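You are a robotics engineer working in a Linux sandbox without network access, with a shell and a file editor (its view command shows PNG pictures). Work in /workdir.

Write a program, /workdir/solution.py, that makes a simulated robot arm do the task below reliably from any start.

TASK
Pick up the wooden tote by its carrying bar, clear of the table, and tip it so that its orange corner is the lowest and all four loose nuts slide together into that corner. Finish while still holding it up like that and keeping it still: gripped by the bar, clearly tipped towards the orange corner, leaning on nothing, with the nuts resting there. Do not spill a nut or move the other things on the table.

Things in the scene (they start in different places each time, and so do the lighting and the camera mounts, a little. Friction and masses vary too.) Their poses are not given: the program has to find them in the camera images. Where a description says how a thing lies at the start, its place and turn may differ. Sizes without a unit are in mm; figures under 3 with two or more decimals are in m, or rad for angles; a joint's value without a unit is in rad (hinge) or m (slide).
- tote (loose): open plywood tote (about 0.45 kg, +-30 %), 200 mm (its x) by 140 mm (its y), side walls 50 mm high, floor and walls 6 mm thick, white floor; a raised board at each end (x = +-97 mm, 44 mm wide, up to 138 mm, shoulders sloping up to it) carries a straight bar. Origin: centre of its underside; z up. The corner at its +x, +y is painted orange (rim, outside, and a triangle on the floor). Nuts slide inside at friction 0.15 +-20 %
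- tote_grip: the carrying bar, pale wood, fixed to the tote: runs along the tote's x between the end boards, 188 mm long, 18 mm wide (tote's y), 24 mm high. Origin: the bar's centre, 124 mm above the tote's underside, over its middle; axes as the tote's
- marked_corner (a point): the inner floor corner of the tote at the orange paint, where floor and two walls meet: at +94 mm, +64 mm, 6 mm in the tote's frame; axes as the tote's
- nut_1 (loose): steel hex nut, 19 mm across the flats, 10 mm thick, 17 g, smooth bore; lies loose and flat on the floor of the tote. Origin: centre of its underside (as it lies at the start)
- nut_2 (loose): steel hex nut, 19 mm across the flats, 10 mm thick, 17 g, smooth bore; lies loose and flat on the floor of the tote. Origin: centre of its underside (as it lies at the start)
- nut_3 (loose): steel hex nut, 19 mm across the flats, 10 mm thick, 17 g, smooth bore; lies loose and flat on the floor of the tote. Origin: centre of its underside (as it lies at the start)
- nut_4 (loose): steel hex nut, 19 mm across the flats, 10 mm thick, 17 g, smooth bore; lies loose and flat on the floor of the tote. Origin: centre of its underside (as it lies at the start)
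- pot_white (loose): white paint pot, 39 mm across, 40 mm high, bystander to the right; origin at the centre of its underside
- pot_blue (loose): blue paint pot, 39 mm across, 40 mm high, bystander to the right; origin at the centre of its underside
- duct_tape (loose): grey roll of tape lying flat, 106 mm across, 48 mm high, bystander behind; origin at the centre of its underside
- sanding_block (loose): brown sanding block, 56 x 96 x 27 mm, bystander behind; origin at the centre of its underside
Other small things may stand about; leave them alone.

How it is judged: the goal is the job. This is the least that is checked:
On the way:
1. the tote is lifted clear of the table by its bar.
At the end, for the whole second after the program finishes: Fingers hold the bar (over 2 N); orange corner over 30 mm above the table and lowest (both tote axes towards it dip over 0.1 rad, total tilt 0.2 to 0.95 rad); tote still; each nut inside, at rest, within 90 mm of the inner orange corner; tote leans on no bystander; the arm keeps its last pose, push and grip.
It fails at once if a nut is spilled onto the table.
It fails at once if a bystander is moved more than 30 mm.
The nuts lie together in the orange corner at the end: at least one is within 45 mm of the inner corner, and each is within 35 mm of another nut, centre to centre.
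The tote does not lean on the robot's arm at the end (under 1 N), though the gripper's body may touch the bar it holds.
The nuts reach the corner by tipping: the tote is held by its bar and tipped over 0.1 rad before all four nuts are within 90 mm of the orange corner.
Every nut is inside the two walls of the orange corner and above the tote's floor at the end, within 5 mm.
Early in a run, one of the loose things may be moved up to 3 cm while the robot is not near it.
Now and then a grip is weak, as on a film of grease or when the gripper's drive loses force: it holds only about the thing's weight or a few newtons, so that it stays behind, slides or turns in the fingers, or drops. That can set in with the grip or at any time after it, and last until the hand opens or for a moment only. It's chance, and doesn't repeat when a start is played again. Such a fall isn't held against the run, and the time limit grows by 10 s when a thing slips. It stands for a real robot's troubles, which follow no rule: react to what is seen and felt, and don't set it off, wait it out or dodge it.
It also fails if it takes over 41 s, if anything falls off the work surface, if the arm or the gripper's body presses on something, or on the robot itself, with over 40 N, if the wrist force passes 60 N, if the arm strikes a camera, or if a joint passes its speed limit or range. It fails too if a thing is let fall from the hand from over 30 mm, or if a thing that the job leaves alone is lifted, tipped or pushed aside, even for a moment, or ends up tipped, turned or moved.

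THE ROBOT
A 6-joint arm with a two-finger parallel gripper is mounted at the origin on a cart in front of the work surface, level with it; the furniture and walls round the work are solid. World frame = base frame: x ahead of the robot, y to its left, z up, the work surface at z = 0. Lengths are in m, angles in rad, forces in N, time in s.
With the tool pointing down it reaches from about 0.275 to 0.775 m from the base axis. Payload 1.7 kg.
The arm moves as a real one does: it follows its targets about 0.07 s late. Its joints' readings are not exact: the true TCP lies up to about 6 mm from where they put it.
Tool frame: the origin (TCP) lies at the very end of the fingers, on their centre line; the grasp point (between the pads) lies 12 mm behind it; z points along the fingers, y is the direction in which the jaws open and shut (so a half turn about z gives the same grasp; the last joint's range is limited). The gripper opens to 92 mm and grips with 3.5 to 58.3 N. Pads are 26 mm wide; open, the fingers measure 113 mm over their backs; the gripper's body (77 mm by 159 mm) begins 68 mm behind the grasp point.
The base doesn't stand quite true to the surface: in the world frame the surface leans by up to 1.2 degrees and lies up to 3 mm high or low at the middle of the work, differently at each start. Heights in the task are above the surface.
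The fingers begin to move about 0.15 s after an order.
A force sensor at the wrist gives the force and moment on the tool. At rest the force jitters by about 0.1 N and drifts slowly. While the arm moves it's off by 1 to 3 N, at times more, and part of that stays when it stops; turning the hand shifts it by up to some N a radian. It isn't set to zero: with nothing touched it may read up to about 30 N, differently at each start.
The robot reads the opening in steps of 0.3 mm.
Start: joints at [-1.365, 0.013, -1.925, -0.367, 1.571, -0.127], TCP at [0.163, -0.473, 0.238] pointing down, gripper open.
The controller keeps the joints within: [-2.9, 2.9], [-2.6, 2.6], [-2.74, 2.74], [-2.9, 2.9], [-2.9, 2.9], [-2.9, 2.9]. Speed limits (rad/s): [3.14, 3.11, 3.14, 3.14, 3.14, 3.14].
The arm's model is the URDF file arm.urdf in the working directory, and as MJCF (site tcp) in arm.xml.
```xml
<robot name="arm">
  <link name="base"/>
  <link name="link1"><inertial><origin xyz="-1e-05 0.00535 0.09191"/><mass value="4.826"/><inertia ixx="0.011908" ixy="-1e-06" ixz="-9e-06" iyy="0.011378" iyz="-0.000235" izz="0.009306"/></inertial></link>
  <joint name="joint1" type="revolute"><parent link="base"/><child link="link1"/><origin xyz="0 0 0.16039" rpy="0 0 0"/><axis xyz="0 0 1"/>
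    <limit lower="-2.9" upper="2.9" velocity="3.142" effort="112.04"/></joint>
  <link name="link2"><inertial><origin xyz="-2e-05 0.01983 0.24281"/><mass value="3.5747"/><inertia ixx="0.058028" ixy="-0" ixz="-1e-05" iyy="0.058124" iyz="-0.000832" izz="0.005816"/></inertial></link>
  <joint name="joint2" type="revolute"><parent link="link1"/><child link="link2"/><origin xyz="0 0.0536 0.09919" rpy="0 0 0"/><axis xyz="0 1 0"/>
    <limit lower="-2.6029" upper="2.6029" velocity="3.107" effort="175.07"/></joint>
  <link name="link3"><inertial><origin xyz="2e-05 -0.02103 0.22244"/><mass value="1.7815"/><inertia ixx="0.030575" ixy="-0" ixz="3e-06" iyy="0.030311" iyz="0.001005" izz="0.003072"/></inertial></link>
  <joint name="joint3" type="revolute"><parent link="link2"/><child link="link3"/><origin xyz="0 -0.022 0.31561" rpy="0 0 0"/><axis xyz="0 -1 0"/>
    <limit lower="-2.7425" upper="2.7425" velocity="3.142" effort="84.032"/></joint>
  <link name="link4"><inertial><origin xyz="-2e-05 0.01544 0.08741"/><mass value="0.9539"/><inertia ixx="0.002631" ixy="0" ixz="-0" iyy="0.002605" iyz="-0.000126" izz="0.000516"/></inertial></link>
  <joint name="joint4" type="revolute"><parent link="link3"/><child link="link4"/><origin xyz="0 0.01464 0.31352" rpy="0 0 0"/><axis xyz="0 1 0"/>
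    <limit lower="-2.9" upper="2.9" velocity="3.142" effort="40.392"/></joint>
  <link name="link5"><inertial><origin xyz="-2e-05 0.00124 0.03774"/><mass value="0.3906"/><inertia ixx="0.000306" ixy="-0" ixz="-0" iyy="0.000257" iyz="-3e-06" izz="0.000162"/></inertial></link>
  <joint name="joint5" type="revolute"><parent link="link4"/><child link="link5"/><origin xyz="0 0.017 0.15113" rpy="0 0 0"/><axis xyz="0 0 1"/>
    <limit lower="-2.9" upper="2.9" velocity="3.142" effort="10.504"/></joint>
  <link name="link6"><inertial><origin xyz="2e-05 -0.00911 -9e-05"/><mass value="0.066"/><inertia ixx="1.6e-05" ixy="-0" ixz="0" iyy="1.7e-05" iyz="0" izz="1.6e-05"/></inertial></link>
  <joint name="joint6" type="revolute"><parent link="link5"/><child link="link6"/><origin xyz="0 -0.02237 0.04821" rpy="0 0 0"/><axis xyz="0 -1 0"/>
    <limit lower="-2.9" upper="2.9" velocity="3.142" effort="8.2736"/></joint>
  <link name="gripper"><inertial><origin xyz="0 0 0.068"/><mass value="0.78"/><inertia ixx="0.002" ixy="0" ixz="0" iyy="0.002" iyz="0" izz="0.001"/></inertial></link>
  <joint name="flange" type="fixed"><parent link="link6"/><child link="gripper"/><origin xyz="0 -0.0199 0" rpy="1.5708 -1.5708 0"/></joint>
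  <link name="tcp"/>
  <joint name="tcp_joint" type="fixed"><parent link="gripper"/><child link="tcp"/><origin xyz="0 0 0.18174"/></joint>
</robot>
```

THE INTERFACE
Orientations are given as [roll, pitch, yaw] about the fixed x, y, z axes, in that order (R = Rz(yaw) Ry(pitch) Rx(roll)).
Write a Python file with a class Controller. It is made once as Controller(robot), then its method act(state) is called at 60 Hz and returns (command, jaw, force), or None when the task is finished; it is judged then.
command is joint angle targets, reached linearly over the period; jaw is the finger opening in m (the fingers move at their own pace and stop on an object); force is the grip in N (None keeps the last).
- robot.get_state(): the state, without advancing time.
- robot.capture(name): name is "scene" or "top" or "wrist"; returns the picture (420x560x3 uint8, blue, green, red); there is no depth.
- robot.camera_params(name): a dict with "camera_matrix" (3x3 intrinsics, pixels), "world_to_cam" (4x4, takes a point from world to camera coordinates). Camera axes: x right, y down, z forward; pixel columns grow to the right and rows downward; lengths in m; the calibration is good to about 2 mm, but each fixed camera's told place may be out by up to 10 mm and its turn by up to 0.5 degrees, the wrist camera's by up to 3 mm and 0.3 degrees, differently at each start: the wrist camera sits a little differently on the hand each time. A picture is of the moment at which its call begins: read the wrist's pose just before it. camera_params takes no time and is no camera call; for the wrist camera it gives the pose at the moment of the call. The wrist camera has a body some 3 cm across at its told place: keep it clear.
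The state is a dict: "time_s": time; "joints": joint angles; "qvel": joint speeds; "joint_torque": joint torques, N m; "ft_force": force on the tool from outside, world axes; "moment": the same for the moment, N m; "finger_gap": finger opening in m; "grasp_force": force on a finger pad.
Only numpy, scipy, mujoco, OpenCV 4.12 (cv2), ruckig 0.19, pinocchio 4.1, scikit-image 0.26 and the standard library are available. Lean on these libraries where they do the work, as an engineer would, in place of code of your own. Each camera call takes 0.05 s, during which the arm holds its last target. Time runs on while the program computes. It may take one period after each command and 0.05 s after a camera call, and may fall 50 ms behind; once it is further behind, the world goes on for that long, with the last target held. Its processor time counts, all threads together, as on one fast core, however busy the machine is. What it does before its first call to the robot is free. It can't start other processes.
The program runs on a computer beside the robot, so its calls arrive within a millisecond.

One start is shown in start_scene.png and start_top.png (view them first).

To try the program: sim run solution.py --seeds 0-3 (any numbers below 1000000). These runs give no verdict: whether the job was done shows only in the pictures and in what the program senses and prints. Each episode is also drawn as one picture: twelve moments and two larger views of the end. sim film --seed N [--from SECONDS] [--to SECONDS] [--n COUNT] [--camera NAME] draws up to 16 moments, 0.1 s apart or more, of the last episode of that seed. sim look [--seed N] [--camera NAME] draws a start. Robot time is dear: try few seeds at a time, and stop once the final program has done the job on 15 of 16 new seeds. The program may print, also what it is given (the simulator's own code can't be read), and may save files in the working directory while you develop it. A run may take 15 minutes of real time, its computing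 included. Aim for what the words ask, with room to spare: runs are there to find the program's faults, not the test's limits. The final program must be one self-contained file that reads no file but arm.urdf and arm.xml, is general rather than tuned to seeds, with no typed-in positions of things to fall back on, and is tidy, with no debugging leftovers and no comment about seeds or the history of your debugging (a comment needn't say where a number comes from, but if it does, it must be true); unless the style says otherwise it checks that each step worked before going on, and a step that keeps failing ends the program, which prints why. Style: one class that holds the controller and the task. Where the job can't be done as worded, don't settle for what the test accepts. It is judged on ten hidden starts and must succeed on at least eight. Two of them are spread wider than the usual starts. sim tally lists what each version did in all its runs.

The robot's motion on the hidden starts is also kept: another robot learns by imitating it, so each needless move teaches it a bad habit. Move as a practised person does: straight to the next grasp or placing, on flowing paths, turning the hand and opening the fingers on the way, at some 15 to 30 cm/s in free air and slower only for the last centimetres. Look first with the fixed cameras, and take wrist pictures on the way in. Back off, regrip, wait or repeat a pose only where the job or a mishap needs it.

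View /workdir/start_scene.png

View /workdir/start_top.png

```bash
cd /workdir; ls -la; cat arm.xml; sim --help; sim run --help; sim look --help; sim film --help; nproc
```

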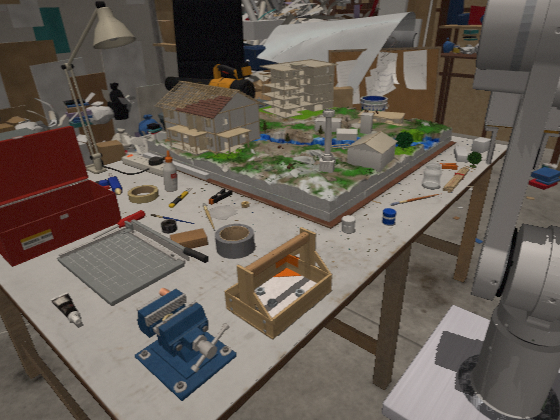

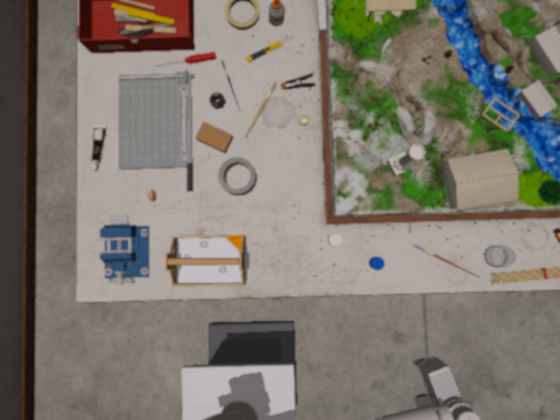

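```text
total 712
drwxr-xr-x  3 agent agent   4096 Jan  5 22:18 .
drwxr-xr-x 23 root  root    4096 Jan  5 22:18 ..
-rw-r--r--  1 agent agent   3044 Jan  1  1970 arm.urdf
-rw-r--r--  1 agent agent   2080 Jan  1  1970 arm.xml
drwxr-xr-x  2 agent agent   4096 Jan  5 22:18 pics
-rw-r--r--  1 agent agent 398037 Jan  1  1970 start_scene.png
-rw-r--r--  1 agent agent 304265 Jan  1  1970 start_top.png
<mujoco model="arm">
  <compiler angle="radian" eulerseq="XYZ"/>
  <worldbody>
    <body name="link1" pos="0 0 0.16039" euler="0 0 0">
      <joint name="joint1" axis="0 0 1" range="-2.9 2.9" armature="2.47"/>
      <inertial pos="-1e-05 0.00535 0.09191" mass="4.826" fullinertia="0.011908 0.011378 0.009306 -1e-06 -9e-06 -0.000235"/>
      <body name="link2" pos="0 0.0536 0.09919" euler="0 0 0">
        <joint name="joint2" axis="0 1 0" range="-2.6029 2.6029" armature="6.54"/>
        <inertial pos="-2e-05 0.01983 0.24281" mass="3.5747" fullinertia="0.058028 0.058124 0.005816 -0 -1e-05 -0.000832"/>
        <body name="link3" pos="0 -0.022 0.31561" euler="0 0 0">
          <joint name="joint3" axis="0 -1 0" range="-2.7425 2.7425" armature="2.24"/>
          <inertial pos="2e-05 -0.02103 0.22244" mass="1.7815" fullinertia="0.030575 0.030311 0.003072 -0 3e-06 0.001005"/>
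          <body name="link4" pos="0 0.01464 0.31352" euler="0 0 0">
            <joint name="joint4" axis="0 1 0" range="-2.9 2.9" armature="0.344"/>
            <inertial pos="-2e-05 0.01544 0.08741" mass="0.9539" fullinertia="0.002631 0.002605 0.000516 0 -0 -0.000126"/>
            <body name="link5" pos="0 0.017 0.15113" euler="0 0 0">
              <joint name="joint5" axis="0 0 1" range="-2.9 2.9" armature="0.0664"/>
              <inertial pos="-2e-05 0.00124 0.03774" mass="0.3906" fullinertia="0.000306 0.000257 0.000162 -0 -0 -3e-06"/>
              <body name="link6" pos="0 -0.02237 0.04821" euler="0 0 0">
                <joint name="joint6" axis="0 -1 0" range="-2.9 2.9" armature="0.0193"/>
                <inertial pos="2e-05 -0.00911 -9e-05" mass="0.066" fullinertia="1.6e-05 1.7e-05 1.6e-05 -0 0 0"/>
                <body name="gripper" pos="0 -0.0199 0" euler="1.5708 -1.5708 0">
                  <inertial pos="0 0 0.068" mass="0.78" diaginertia="0.002 0.002 0.001"/>
                  <site name="tcp" pos="0 0 0.18174"/>
                </body>
              </body>
            </body>
          </body>
        </body>
      </body>
    </body>
  </worldbody>
</mujoco>usage: sim [-h] {run,look,film,tally} ...

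positional arguments:
  {run,look,film,tally}

options:
  -h, --help            show this help message and exit
usage: sim run [-h] [--seeds SEEDS] [--film] program

positional arguments:
  program

options:
  -h, --help     show this help message and exit
  --seeds SEEDS
  --film
usage: sim look [-h] [--seed SEED] [--camera CAMERA]

options:
  -h, --help       show this help message and exit
  --seed SEED
  --camera CAMERA
usage: sim film [-h] [--seed SEED] [--from START] [--to STOP] [--n N]
                [--camera CAMERA]

options:
  -h, --help       show this help message and exit
  --seed SEED
  --from START
  --to STOP
  --n N
  --camera CAMERA
4
```

```bash
cd /workdir; mkdir -p d; cat > probe.py <<'E'
import numpy as np, cv2, pickle, time
class Controller:
    def __init__(s, robot):
        s.r=robot
        d={}
        for n in ['scene','top','wrist']:
            d[n]=(robot.camera_params(n),robot.capture(n))
            print(n,d[n][0])
        d['s']=robot.get_state(); print(d['s'])
        pickle.dump(d,open('/workdir/d/p_%d.pkl'%(time.time()*1000),'wb'))
    def act(s,st): return None
E
time sim run probe.py --seeds 0; for i in 1 2 3 4 5 6; do sim look --seed $i --camera top; done; sim look --seed 1; ls pics d
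```

```text
seed 0: ran (1.45 s)
  peaks (forces smoothed over 0.04 s; joint_speed as a share of its limit): {'wrist_N': 0.01, 'joint_speed': 0.0}
  printed:
    scene {'camera_matrix': array([[399.85397477,   0.        , 281.09953378],
           [  0.        , 399.85397477, 209.52462601],
           [  0.        ,   0.        ,   1.        ]]), 'world_to_cam': array([[-0.77343966, -0.63313568, -0.0305009 ,  0.35817886],
           [-0.27647279,  0.3802579 , -0.88259092,  0.2931404 ],
           [ 0.57039801, -0.67419815, -0.46915133,  0.67464744],
           [ 0.        ,  0.        ,  0.        ,  1.        ]])}
    top {'camera_matrix': array([[494.18525179,   0.        , 271.01308883],
           [  0.        , 494.18525179, 205.16841972],
           [  0.        ,   0.        ,   1.        ]]), 'world_to_cam': array([[-1.60797336e-04, -9.99951240e-01, -9.87376194e-03,
            -9.90906826e-02],
           [-9.98116358e-01,  7.66232920e-04, -6.13445119e-02,
             6.11605692e-01],
           [ 6.13490864e-02,  9.84529927e-03, -9.98067813e-01,
             1.38119228e+00],
           [ 0.00000000e+00,  0.00000000e+00,  0.00000000e+00,
             1.00000000e+00]])}
    wrist {'camera_matrix': array([[351.72192766,   0.        , 274.07112912],
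           [  0.        , 351.72192766, 206.49776673],
           [  0.        ,   0.        ,   1.        ]]), 'world_to_cam': array([[-9.45095368e-01, -3.26793948e-01, -6.79499437e-04,
            -7.24258041e-03],
           [-3.14376272e-01,  9.08611490e-01,  2.74941301e-01,
             4.45235226e-01],
           [-8.92317522e-02,  2.60059368e-01, -9.61460774e-01,
             5.42366264e-01],
           [ 0.00000000e+00,  0.00000000e+00,  0.00000000e+00,
             1.00000000e+00]])}
    {'time_s': 0.15, 'joints': array([-1.36478582,  0.01329036, -1.92601793, -0.36719544,  1.57079003,
           -0.12680098]), 'qvel': array([-2.12080665e-03, -1.03701160e-03, -2.48884871e-03,  1.06577844e-03,
           -9.03753866e-04,  7.37072082e-05]), 'joint_torque': array([-6.87341009e-02, -1.76279185e+01,  1.31017200e+01, -3.16516150e+00,
            5.50386409e-03,  7.39032086e-03]), 'ft_force': array([ 3.01593695,  5.81404646, -9.64281882]), 'moment': array([ 0.18616945, -0.00871413,  0.04782802]), 'grasp_force': 0.0, 'finger_gap': 0.091945}
1 run
picture: /workdir/pics/look_1.png
picture: /workdir/pics/look_2.png
picture: /workdir/pics/look_3.png
picture: /workdir/pics/look_4.png
picture: /workdir/pics/look_5.png
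picture: /workdir/pics/look_6.png
picture: /workdir/pics/look_7.png
d:
p_1799187679272.pkl

pics:
look_1.png
look_2.png
look_3.png
look_4.png
look_5.png
look_6.png
look_7.png

real	0m5.343s
user	0m0.013s
sys	0m0.013s
```

```bash
cd /workdir; python3 -c "
import cv2,numpy as np
I=[cv2.imread(f'pics/look_{i}.png') for i in range(1,7)];print(I[0].shape)
cv2.imwrite('d/m.png',np.vstack([np.hstack(I[:3]),np.hstack(I[3:])]))
a=cv2.imread('start_top.png')[200:320,130:290];b=cv2.imread('start_scene.png')[220:340,200:360]
cv2.imwrite('d/z.png',cv2.resize(np.hstack([a,b]),None,fx=5,fy=5,interpolation=cv2.INTER_CUBIC))
"
```

View /workdir/d/m.png

View /workdir/d/z.png

```text
(420, 560, 3)
```

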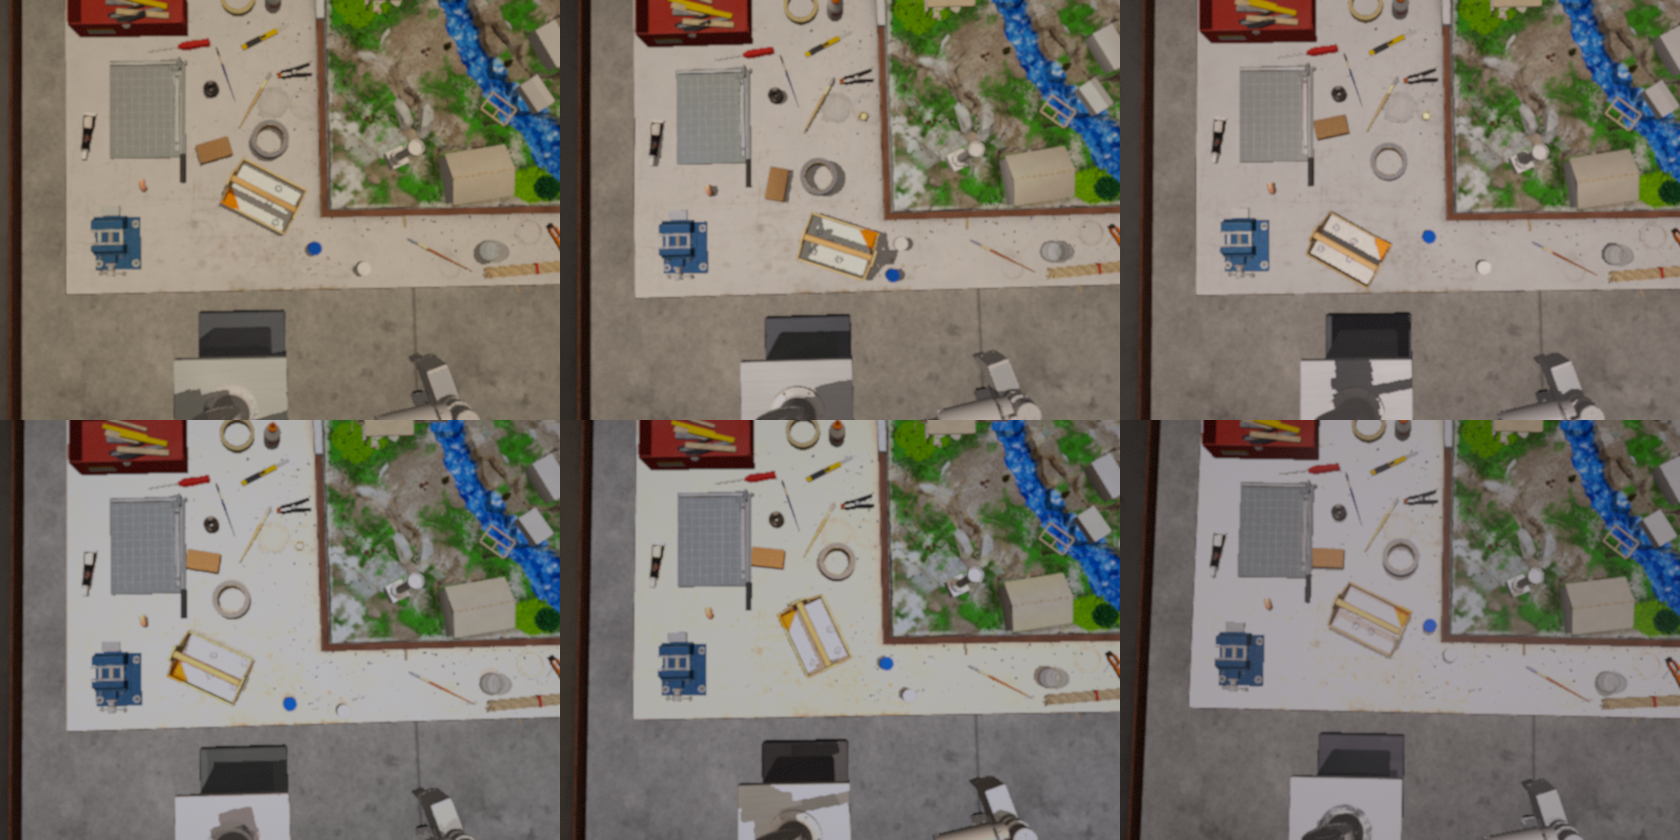

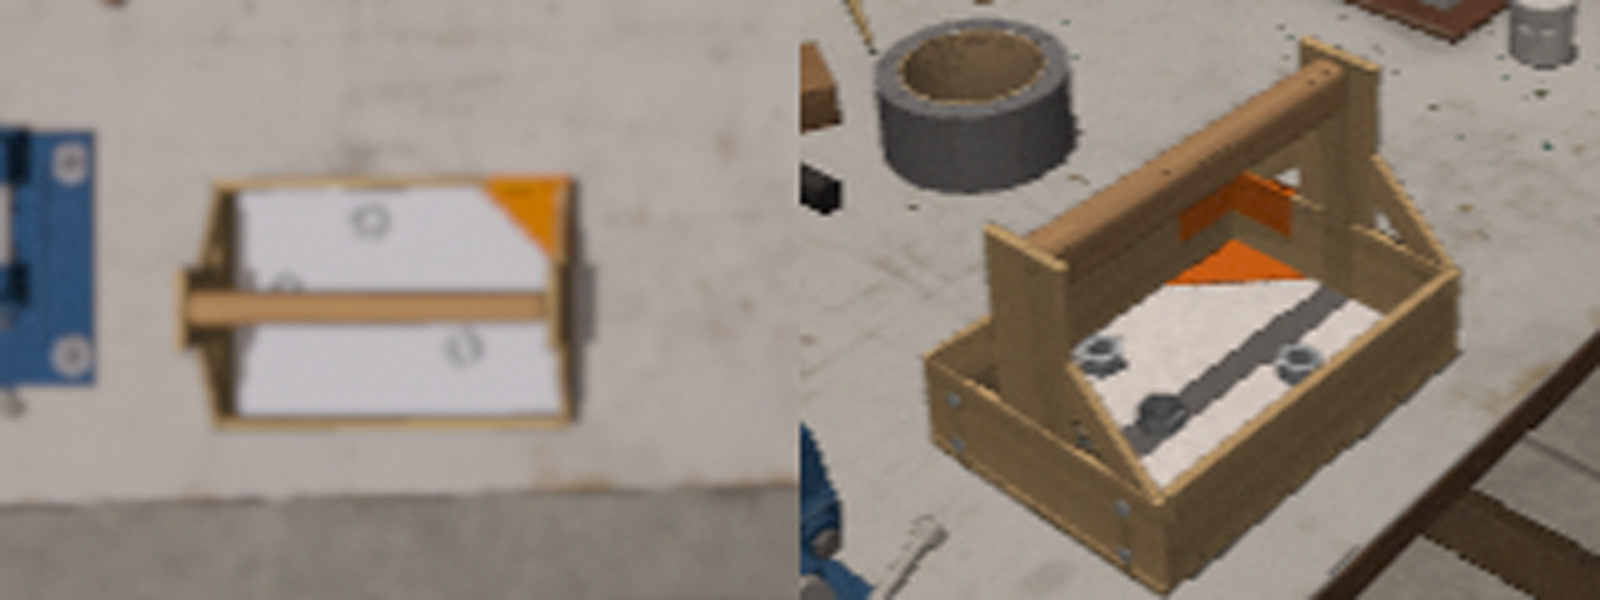

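```bash
cd /workdir; for i in $(seq 10 45); do p=$(sim look --seed $i --camera top | awk '{print $2}'); cp $p d/top_$i.png; done; sim look --seed 0 --camera wrist
python3 -c "
import cv2,numpy as np,pickle,glob,mujoco
np.set_printoptions(precision=4,suppress=True)
I=[cv2.resize(cv2.imread(f'd/top_{i}.png')[120:320,80:360],None,fx=1,fy=1) for i in range(10,46)]
cv2.imwrite('d/m.png',np.vstack([np.hstack(I[k:k+6]) for k in range(0,36,6)]))
d=pickle.load(open(glob.glob('d/p_*')[0],'rb'))
m=mujoco.MjModel.from_xml_path('arm.xml');D=mujoco.MjData(m);D.qpos[:]=d['s']['joints'];mujoco.mj_kinematics(m,D)
T=np.eye(4);T[:3,:3]=D.site_xmat[0].reshape(3,3);T[:3,3]=D.site_xpos[0];print(T);print(D.xpos)
print(np.linalg.inv(T)@np.linalg.inv(d['wrist'][0]['world_to_cam']))
for n in ['scene','top']:print(np.linalg.inv(d[n][0]['world_to_cam'])[:3,3])
cv2.imwrite('d/z.png',np.hstack([d[n][1] for n in ['wrist','scene','top']]))
"
```

View /workdir/d/m.png

View /workdir/d/z.png

```text
picture: /workdir/pics/look_44.png
[[ 0.3267 -0.9451 -0.0003  0.1633]
 [-0.9451 -0.3267  0.0013 -0.4723]
 [-0.0013 -0.0002 -1.      0.238 ]
 [ 0.      0.      0.      1.    ]]
[[ 0.      0.      0.    ]
 [ 0.      0.      0.1604]
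 [ 0.0525  0.011   0.2596]
 [ 0.0318  0.0024  0.5752]
 [ 0.1059 -0.2809  0.4622]
 [ 0.1535 -0.4254  0.462 ]
 [ 0.1634 -0.4726  0.4396]
 [ 0.1634 -0.4725  0.4197]]
[[ 0.0001 -0.9618 -0.2737  0.0773]
 [ 1.      0.0002 -0.0005  0.0075]
 [ 0.0005 -0.2737  0.9618 -0.1612]
 [ 0.      0.      0.      1.    ]]
[-0.0267  0.5702  0.5862]
[ 0.5257 -0.1132  1.4151]
```

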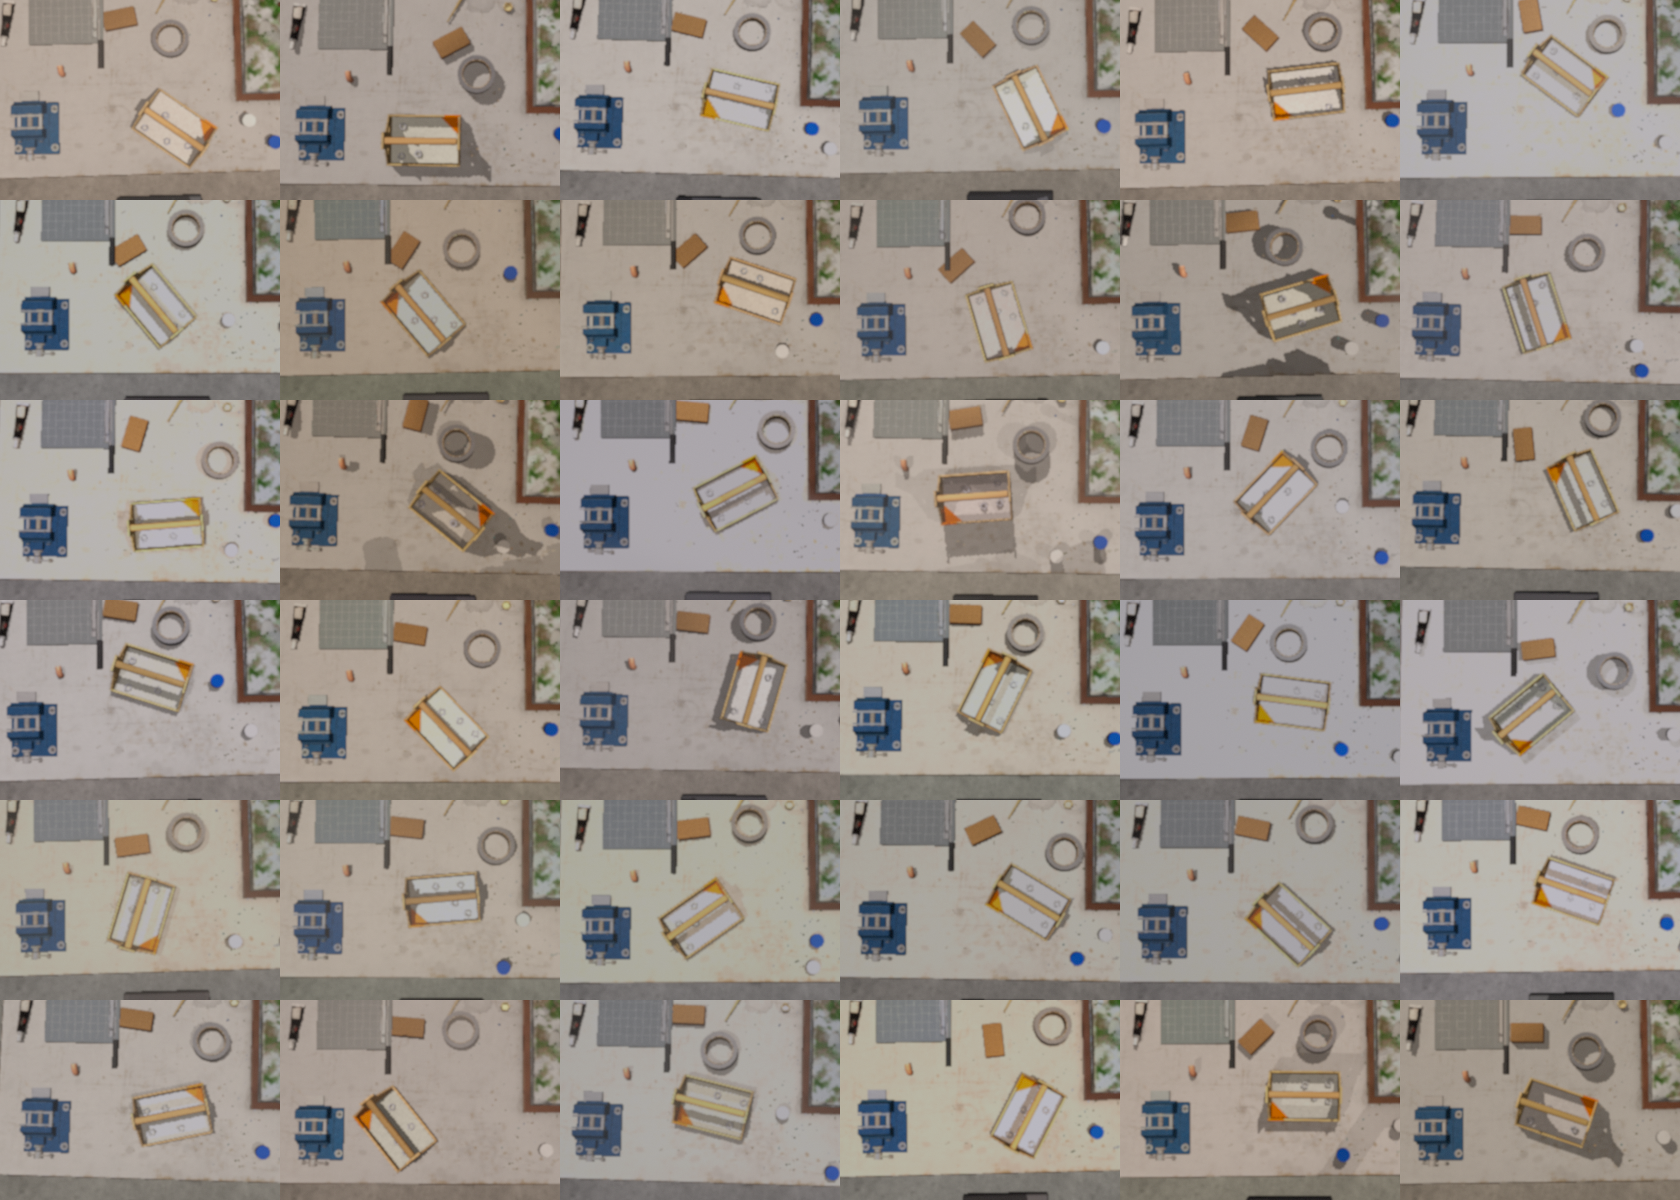

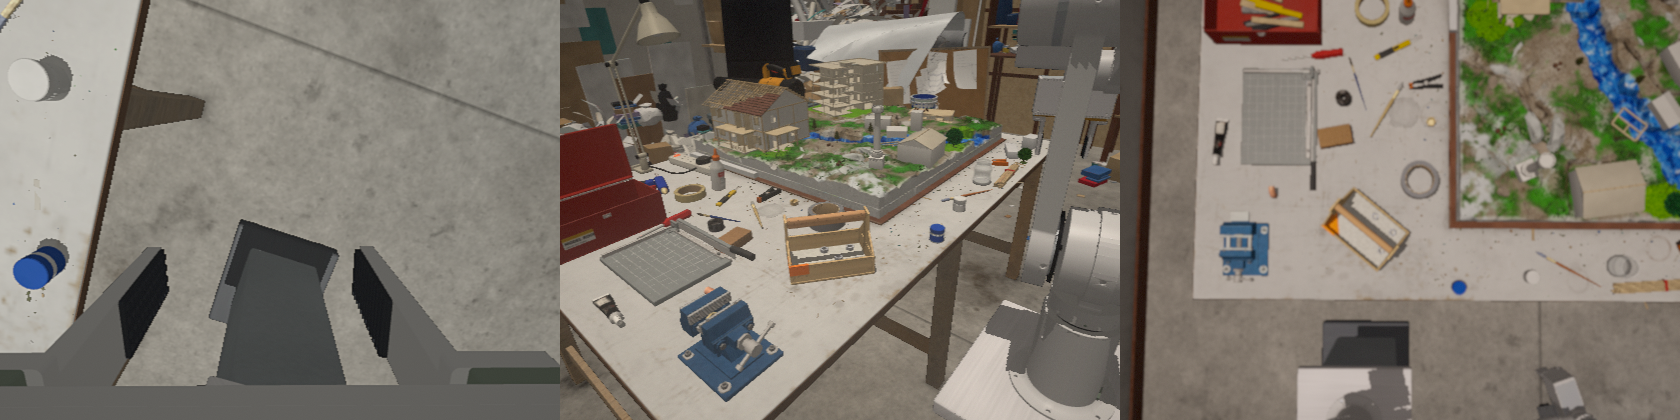

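```bash
cd /workdir; cat > t1.py <<'E'
import numpy as np, cv2, pickle, glob, time
d=pickle.load(open(glob.glob('d/p_*')[0],'rb'))
K=d['top'][0]['camera_matrix'];W=d['top'][0]['world_to_cam'];P=K@W[:3]
def grid(xs,ys,z): return [(x,y,z) for x in xs for y in ys]
L=np.linspace
groups=[(1,grid(L(-.085,.085,12),(-.003,.003),.136)),(1,grid((-.097,.097),(-.015,.015),.138)),
(.7,grid(L(-.09,.04,7),(-.067,.067),.05)),
(0,grid(L(-.07,.03,6),(-.045,.045),.006)+grid((.055,.08),(-.05,-.035),.006)+grid((-.08,),(-.05,.05),.006)),
(0,grid(L(-.09,.09,7),(-.085,.085),.03)+grid((-.12,.12),(-.06,-.04,.04,.06),.03)+grid((-.118,.118),(0,),.1)),
(2.5,[(.085,.055,.006),(.072,.056,.006),(.086,.042,.006),(.079,.049,.006),(.085,.067,.05),(.097,.06,.05)])]
pts=np.vstack([g[1] for g in groups]);val=np.concatenate([[g[0]]*len(g[1]) for g in groups]);val=val-val.mean();val/=np.linalg.norm(val)
def score(f,c):
    co,si=np.cos(c[:,2:]),np.sin(c[:,2:])
    x=c[:,:1]+co*pts[:,0]-si*pts[:,1];y=c[:,1:2]+si*pts[:,0]+co*pts[:,1]
    u,v,w=[r[0]*x+r[1]*y+(r[2]*pts[:,2]+r[3]) for r in P]
    s=cv2.remap(f,np.float32(u/w),np.float32(v/w),cv2.INTER_LINEAR)
    s-=s.mean(1,keepdims=True)
    return s@val/(np.linalg.norm(s,axis=1)+.1)
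out=[]
for i in range(10,46):
    im=cv2.imread(f'd/top_{i}.png');t=time.time();a=im.astype(np.float32)
    f=(a[...,2]-a[...,0])/(a[...,2]+a[...,0]+20);g=cv2.GaussianBlur(f,(0,0),2.5)
    v,u=np.nonzero((g==cv2.dilate(g,np.ones((15,15))))&(g>.25))
    C=np.linalg.inv(W);r=(C[:3,:3]@np.linalg.inv(K)@np.array([u,v,u*0+1])).T;p=C[:3,3]+r*((.02-C[2,3])/r[:,2:])
    ok=(np.hypot(p[:,0],p[:,1])<.85);o=np.argsort(-g[v,u][ok])[:8];p=p[ok][o]
    c=np.array([(q[0]-.084*np.cos(y)+.054*np.sin(y),q[1]-.084*np.sin(y)-.054*np.cos(y),y) for q in p for y in np.arange(0,6.28,.06)])
    s=score(cv2.GaussianBlur(f,(0,0),1.5),c);b=c[s.argmax()];far=(np.hypot(*(c-b)[:,:2].T)>.04)|(np.cos(c[:,2]-b[2])<.8)
    c2=b+np.array(np.meshgrid(L(-.012,.012,9),L(-.012,.012,9),L(-.12,.12,9))).reshape(3,-1).T
    s2=score(cv2.GaussianBlur(f,(0,0),.8),c2);b=c2[s2.argmax()]
    print(i,b.round(3),s.max().round(2),s[far].max().round(2),s2.max().round(2),s.argmax()//105,round(time.time()-t,3))
    R=np.array([[np.cos(b[2]),-np.sin(b[2]),0],[np.sin(b[2]),np.cos(b[2]),0],[0,0,1]]);w=pts@R.T+[b[0],b[1],0];h=w@P[:,:3].T+P[:,3];uv=h[:,:2]/h[:,2:]
    im=cv2.resize(im,None,fx=2,fy=2)
    for q,l in zip(uv,val):cv2.circle(im,tuple(int(k) for k in q*2+1),1,(255,0,0) if l>0 else (0,150,0),-1)
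    m=(uv.mean(0)*2).astype(int);out.append(im[m[1]-110:m[1]+110,m[0]-110:m[0]+110])
cv2.imwrite('d/m.png',np.vstack([np.hstack(out[k:k+9]) for k in range(0,36,9)]))
E
python3 t1.py
```

View /workdir/d/m.png

```text
10 [ 0.497 -0.045  4.11 ] 0.86 0.68 0.87 0 0.01
11 [0.459 0.037 4.71 ] 0.88 0.69 0.89 0 0.008
12 [ 0.57  -0.076  1.32 ] 0.88 0.71 0.9 0 0.008
13 [ 0.55  -0.093  3.6  ] 0.88 0.68 0.89 0 0.007
14 [ 0.596 -0.093  1.68 ] 0.91 0.72 0.92 0 0.007
15 [ 0.638 -0.022  4.08 ] 0.86 0.65 0.88 0 0.006
16 [ 0.547 -0.009  0.69 ] 0.89 0.74 0.9 0 0.008
17 [0.531 0.031 0.72 ] 0.86 0.69 0.88 0 0.007
18 [ 0.595 -0.12   1.23 ] 0.89 0.7 0.9 0 0.007
19 [ 0.517 -0.007  3.42 ] 0.87 0.67 0.87 0 0.007
20 [ 0.545 -0.066  5.01 ] 0.86 0.71 0.91 0 0.007
21 [0.54  0.054 3.45 ] 0.83 0.68 0.86 0 0.007
22 [ 0.5   -0.023  4.77 ] 0.88 0.7 0.89 0 0.007
23 [ 0.545 -0.04   4.02 ] 0.88 0.69 0.91 0 0.007
24 [ 0.583 -0.052  5.19 ] 0.88 0.7 0.91 0 0.007
25 [0.577 0.051 1.65 ] 0.88 0.69 0.89 0 0.007
26 [5.85e-01 2.00e-03 5.52e+00] 0.88 0.7 0.89 0 0.007
27 [ 0.591 -0.081  0.39 ] 0.88 0.76 0.9 0 0.007
28 [0.634 0.016 4.41 ] 0.88 0.71 0.89 0 0.007
29 [ 0.489 -0.039  0.78 ] 0.9 0.71 0.91 0 0.007
30 [ 0.589 -0.108  6.   ] 0.87 0.69 0.89 0 0.007
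31 [5.89e-01 4.00e-03 5.82e+00] 0.88 0.7 0.9 0 0.007
32 [ 0.564 -0.054  1.44 ] 0.88 0.71 0.9 0 0.008
33 [0.536 0.06  2.25 ] 0.87 0.71 0.89 0 0.007
34 [0.543 0.038 2.85 ] 0.86 0.69 0.88 0 0.007
35 [ 0.573 -0.025  1.65 ] 0.84 0.66 0.86 0 0.004
36 [0.519 0.041 5.31 ] 0.87 0.68 0.89 0 0.007
37 [ 0.563 -0.098  1.02 ] 0.87 0.69 0.91 0 0.007
38 [ 0.5  -0.04  0.84] 0.88 0.69 0.89 0 0.007
39 [ 0.592 -0.059  1.23 ] 0.87 0.72 0.9 0 0.007
40 [ 0.525 -0.042  4.92 ] 0.88 0.69 0.89 0 0.007
41 [0.489 0.106 0.69 ] 0.9 0.7 0.92 0 0.007
42 [0.55  0.004 1.35 ] 0.86 0.67 0.88 0 0.005
43 [ 0.521 -0.09   5.82 ] 0.89 0.74 0.9 0 0.007
44 [ 0.58  -0.088  1.53 ] 0.9 0.72 0.91 0 0.007
45 [0.537 0.006 4.38 ] 0.89 0.71 0.89 0 0.007
```

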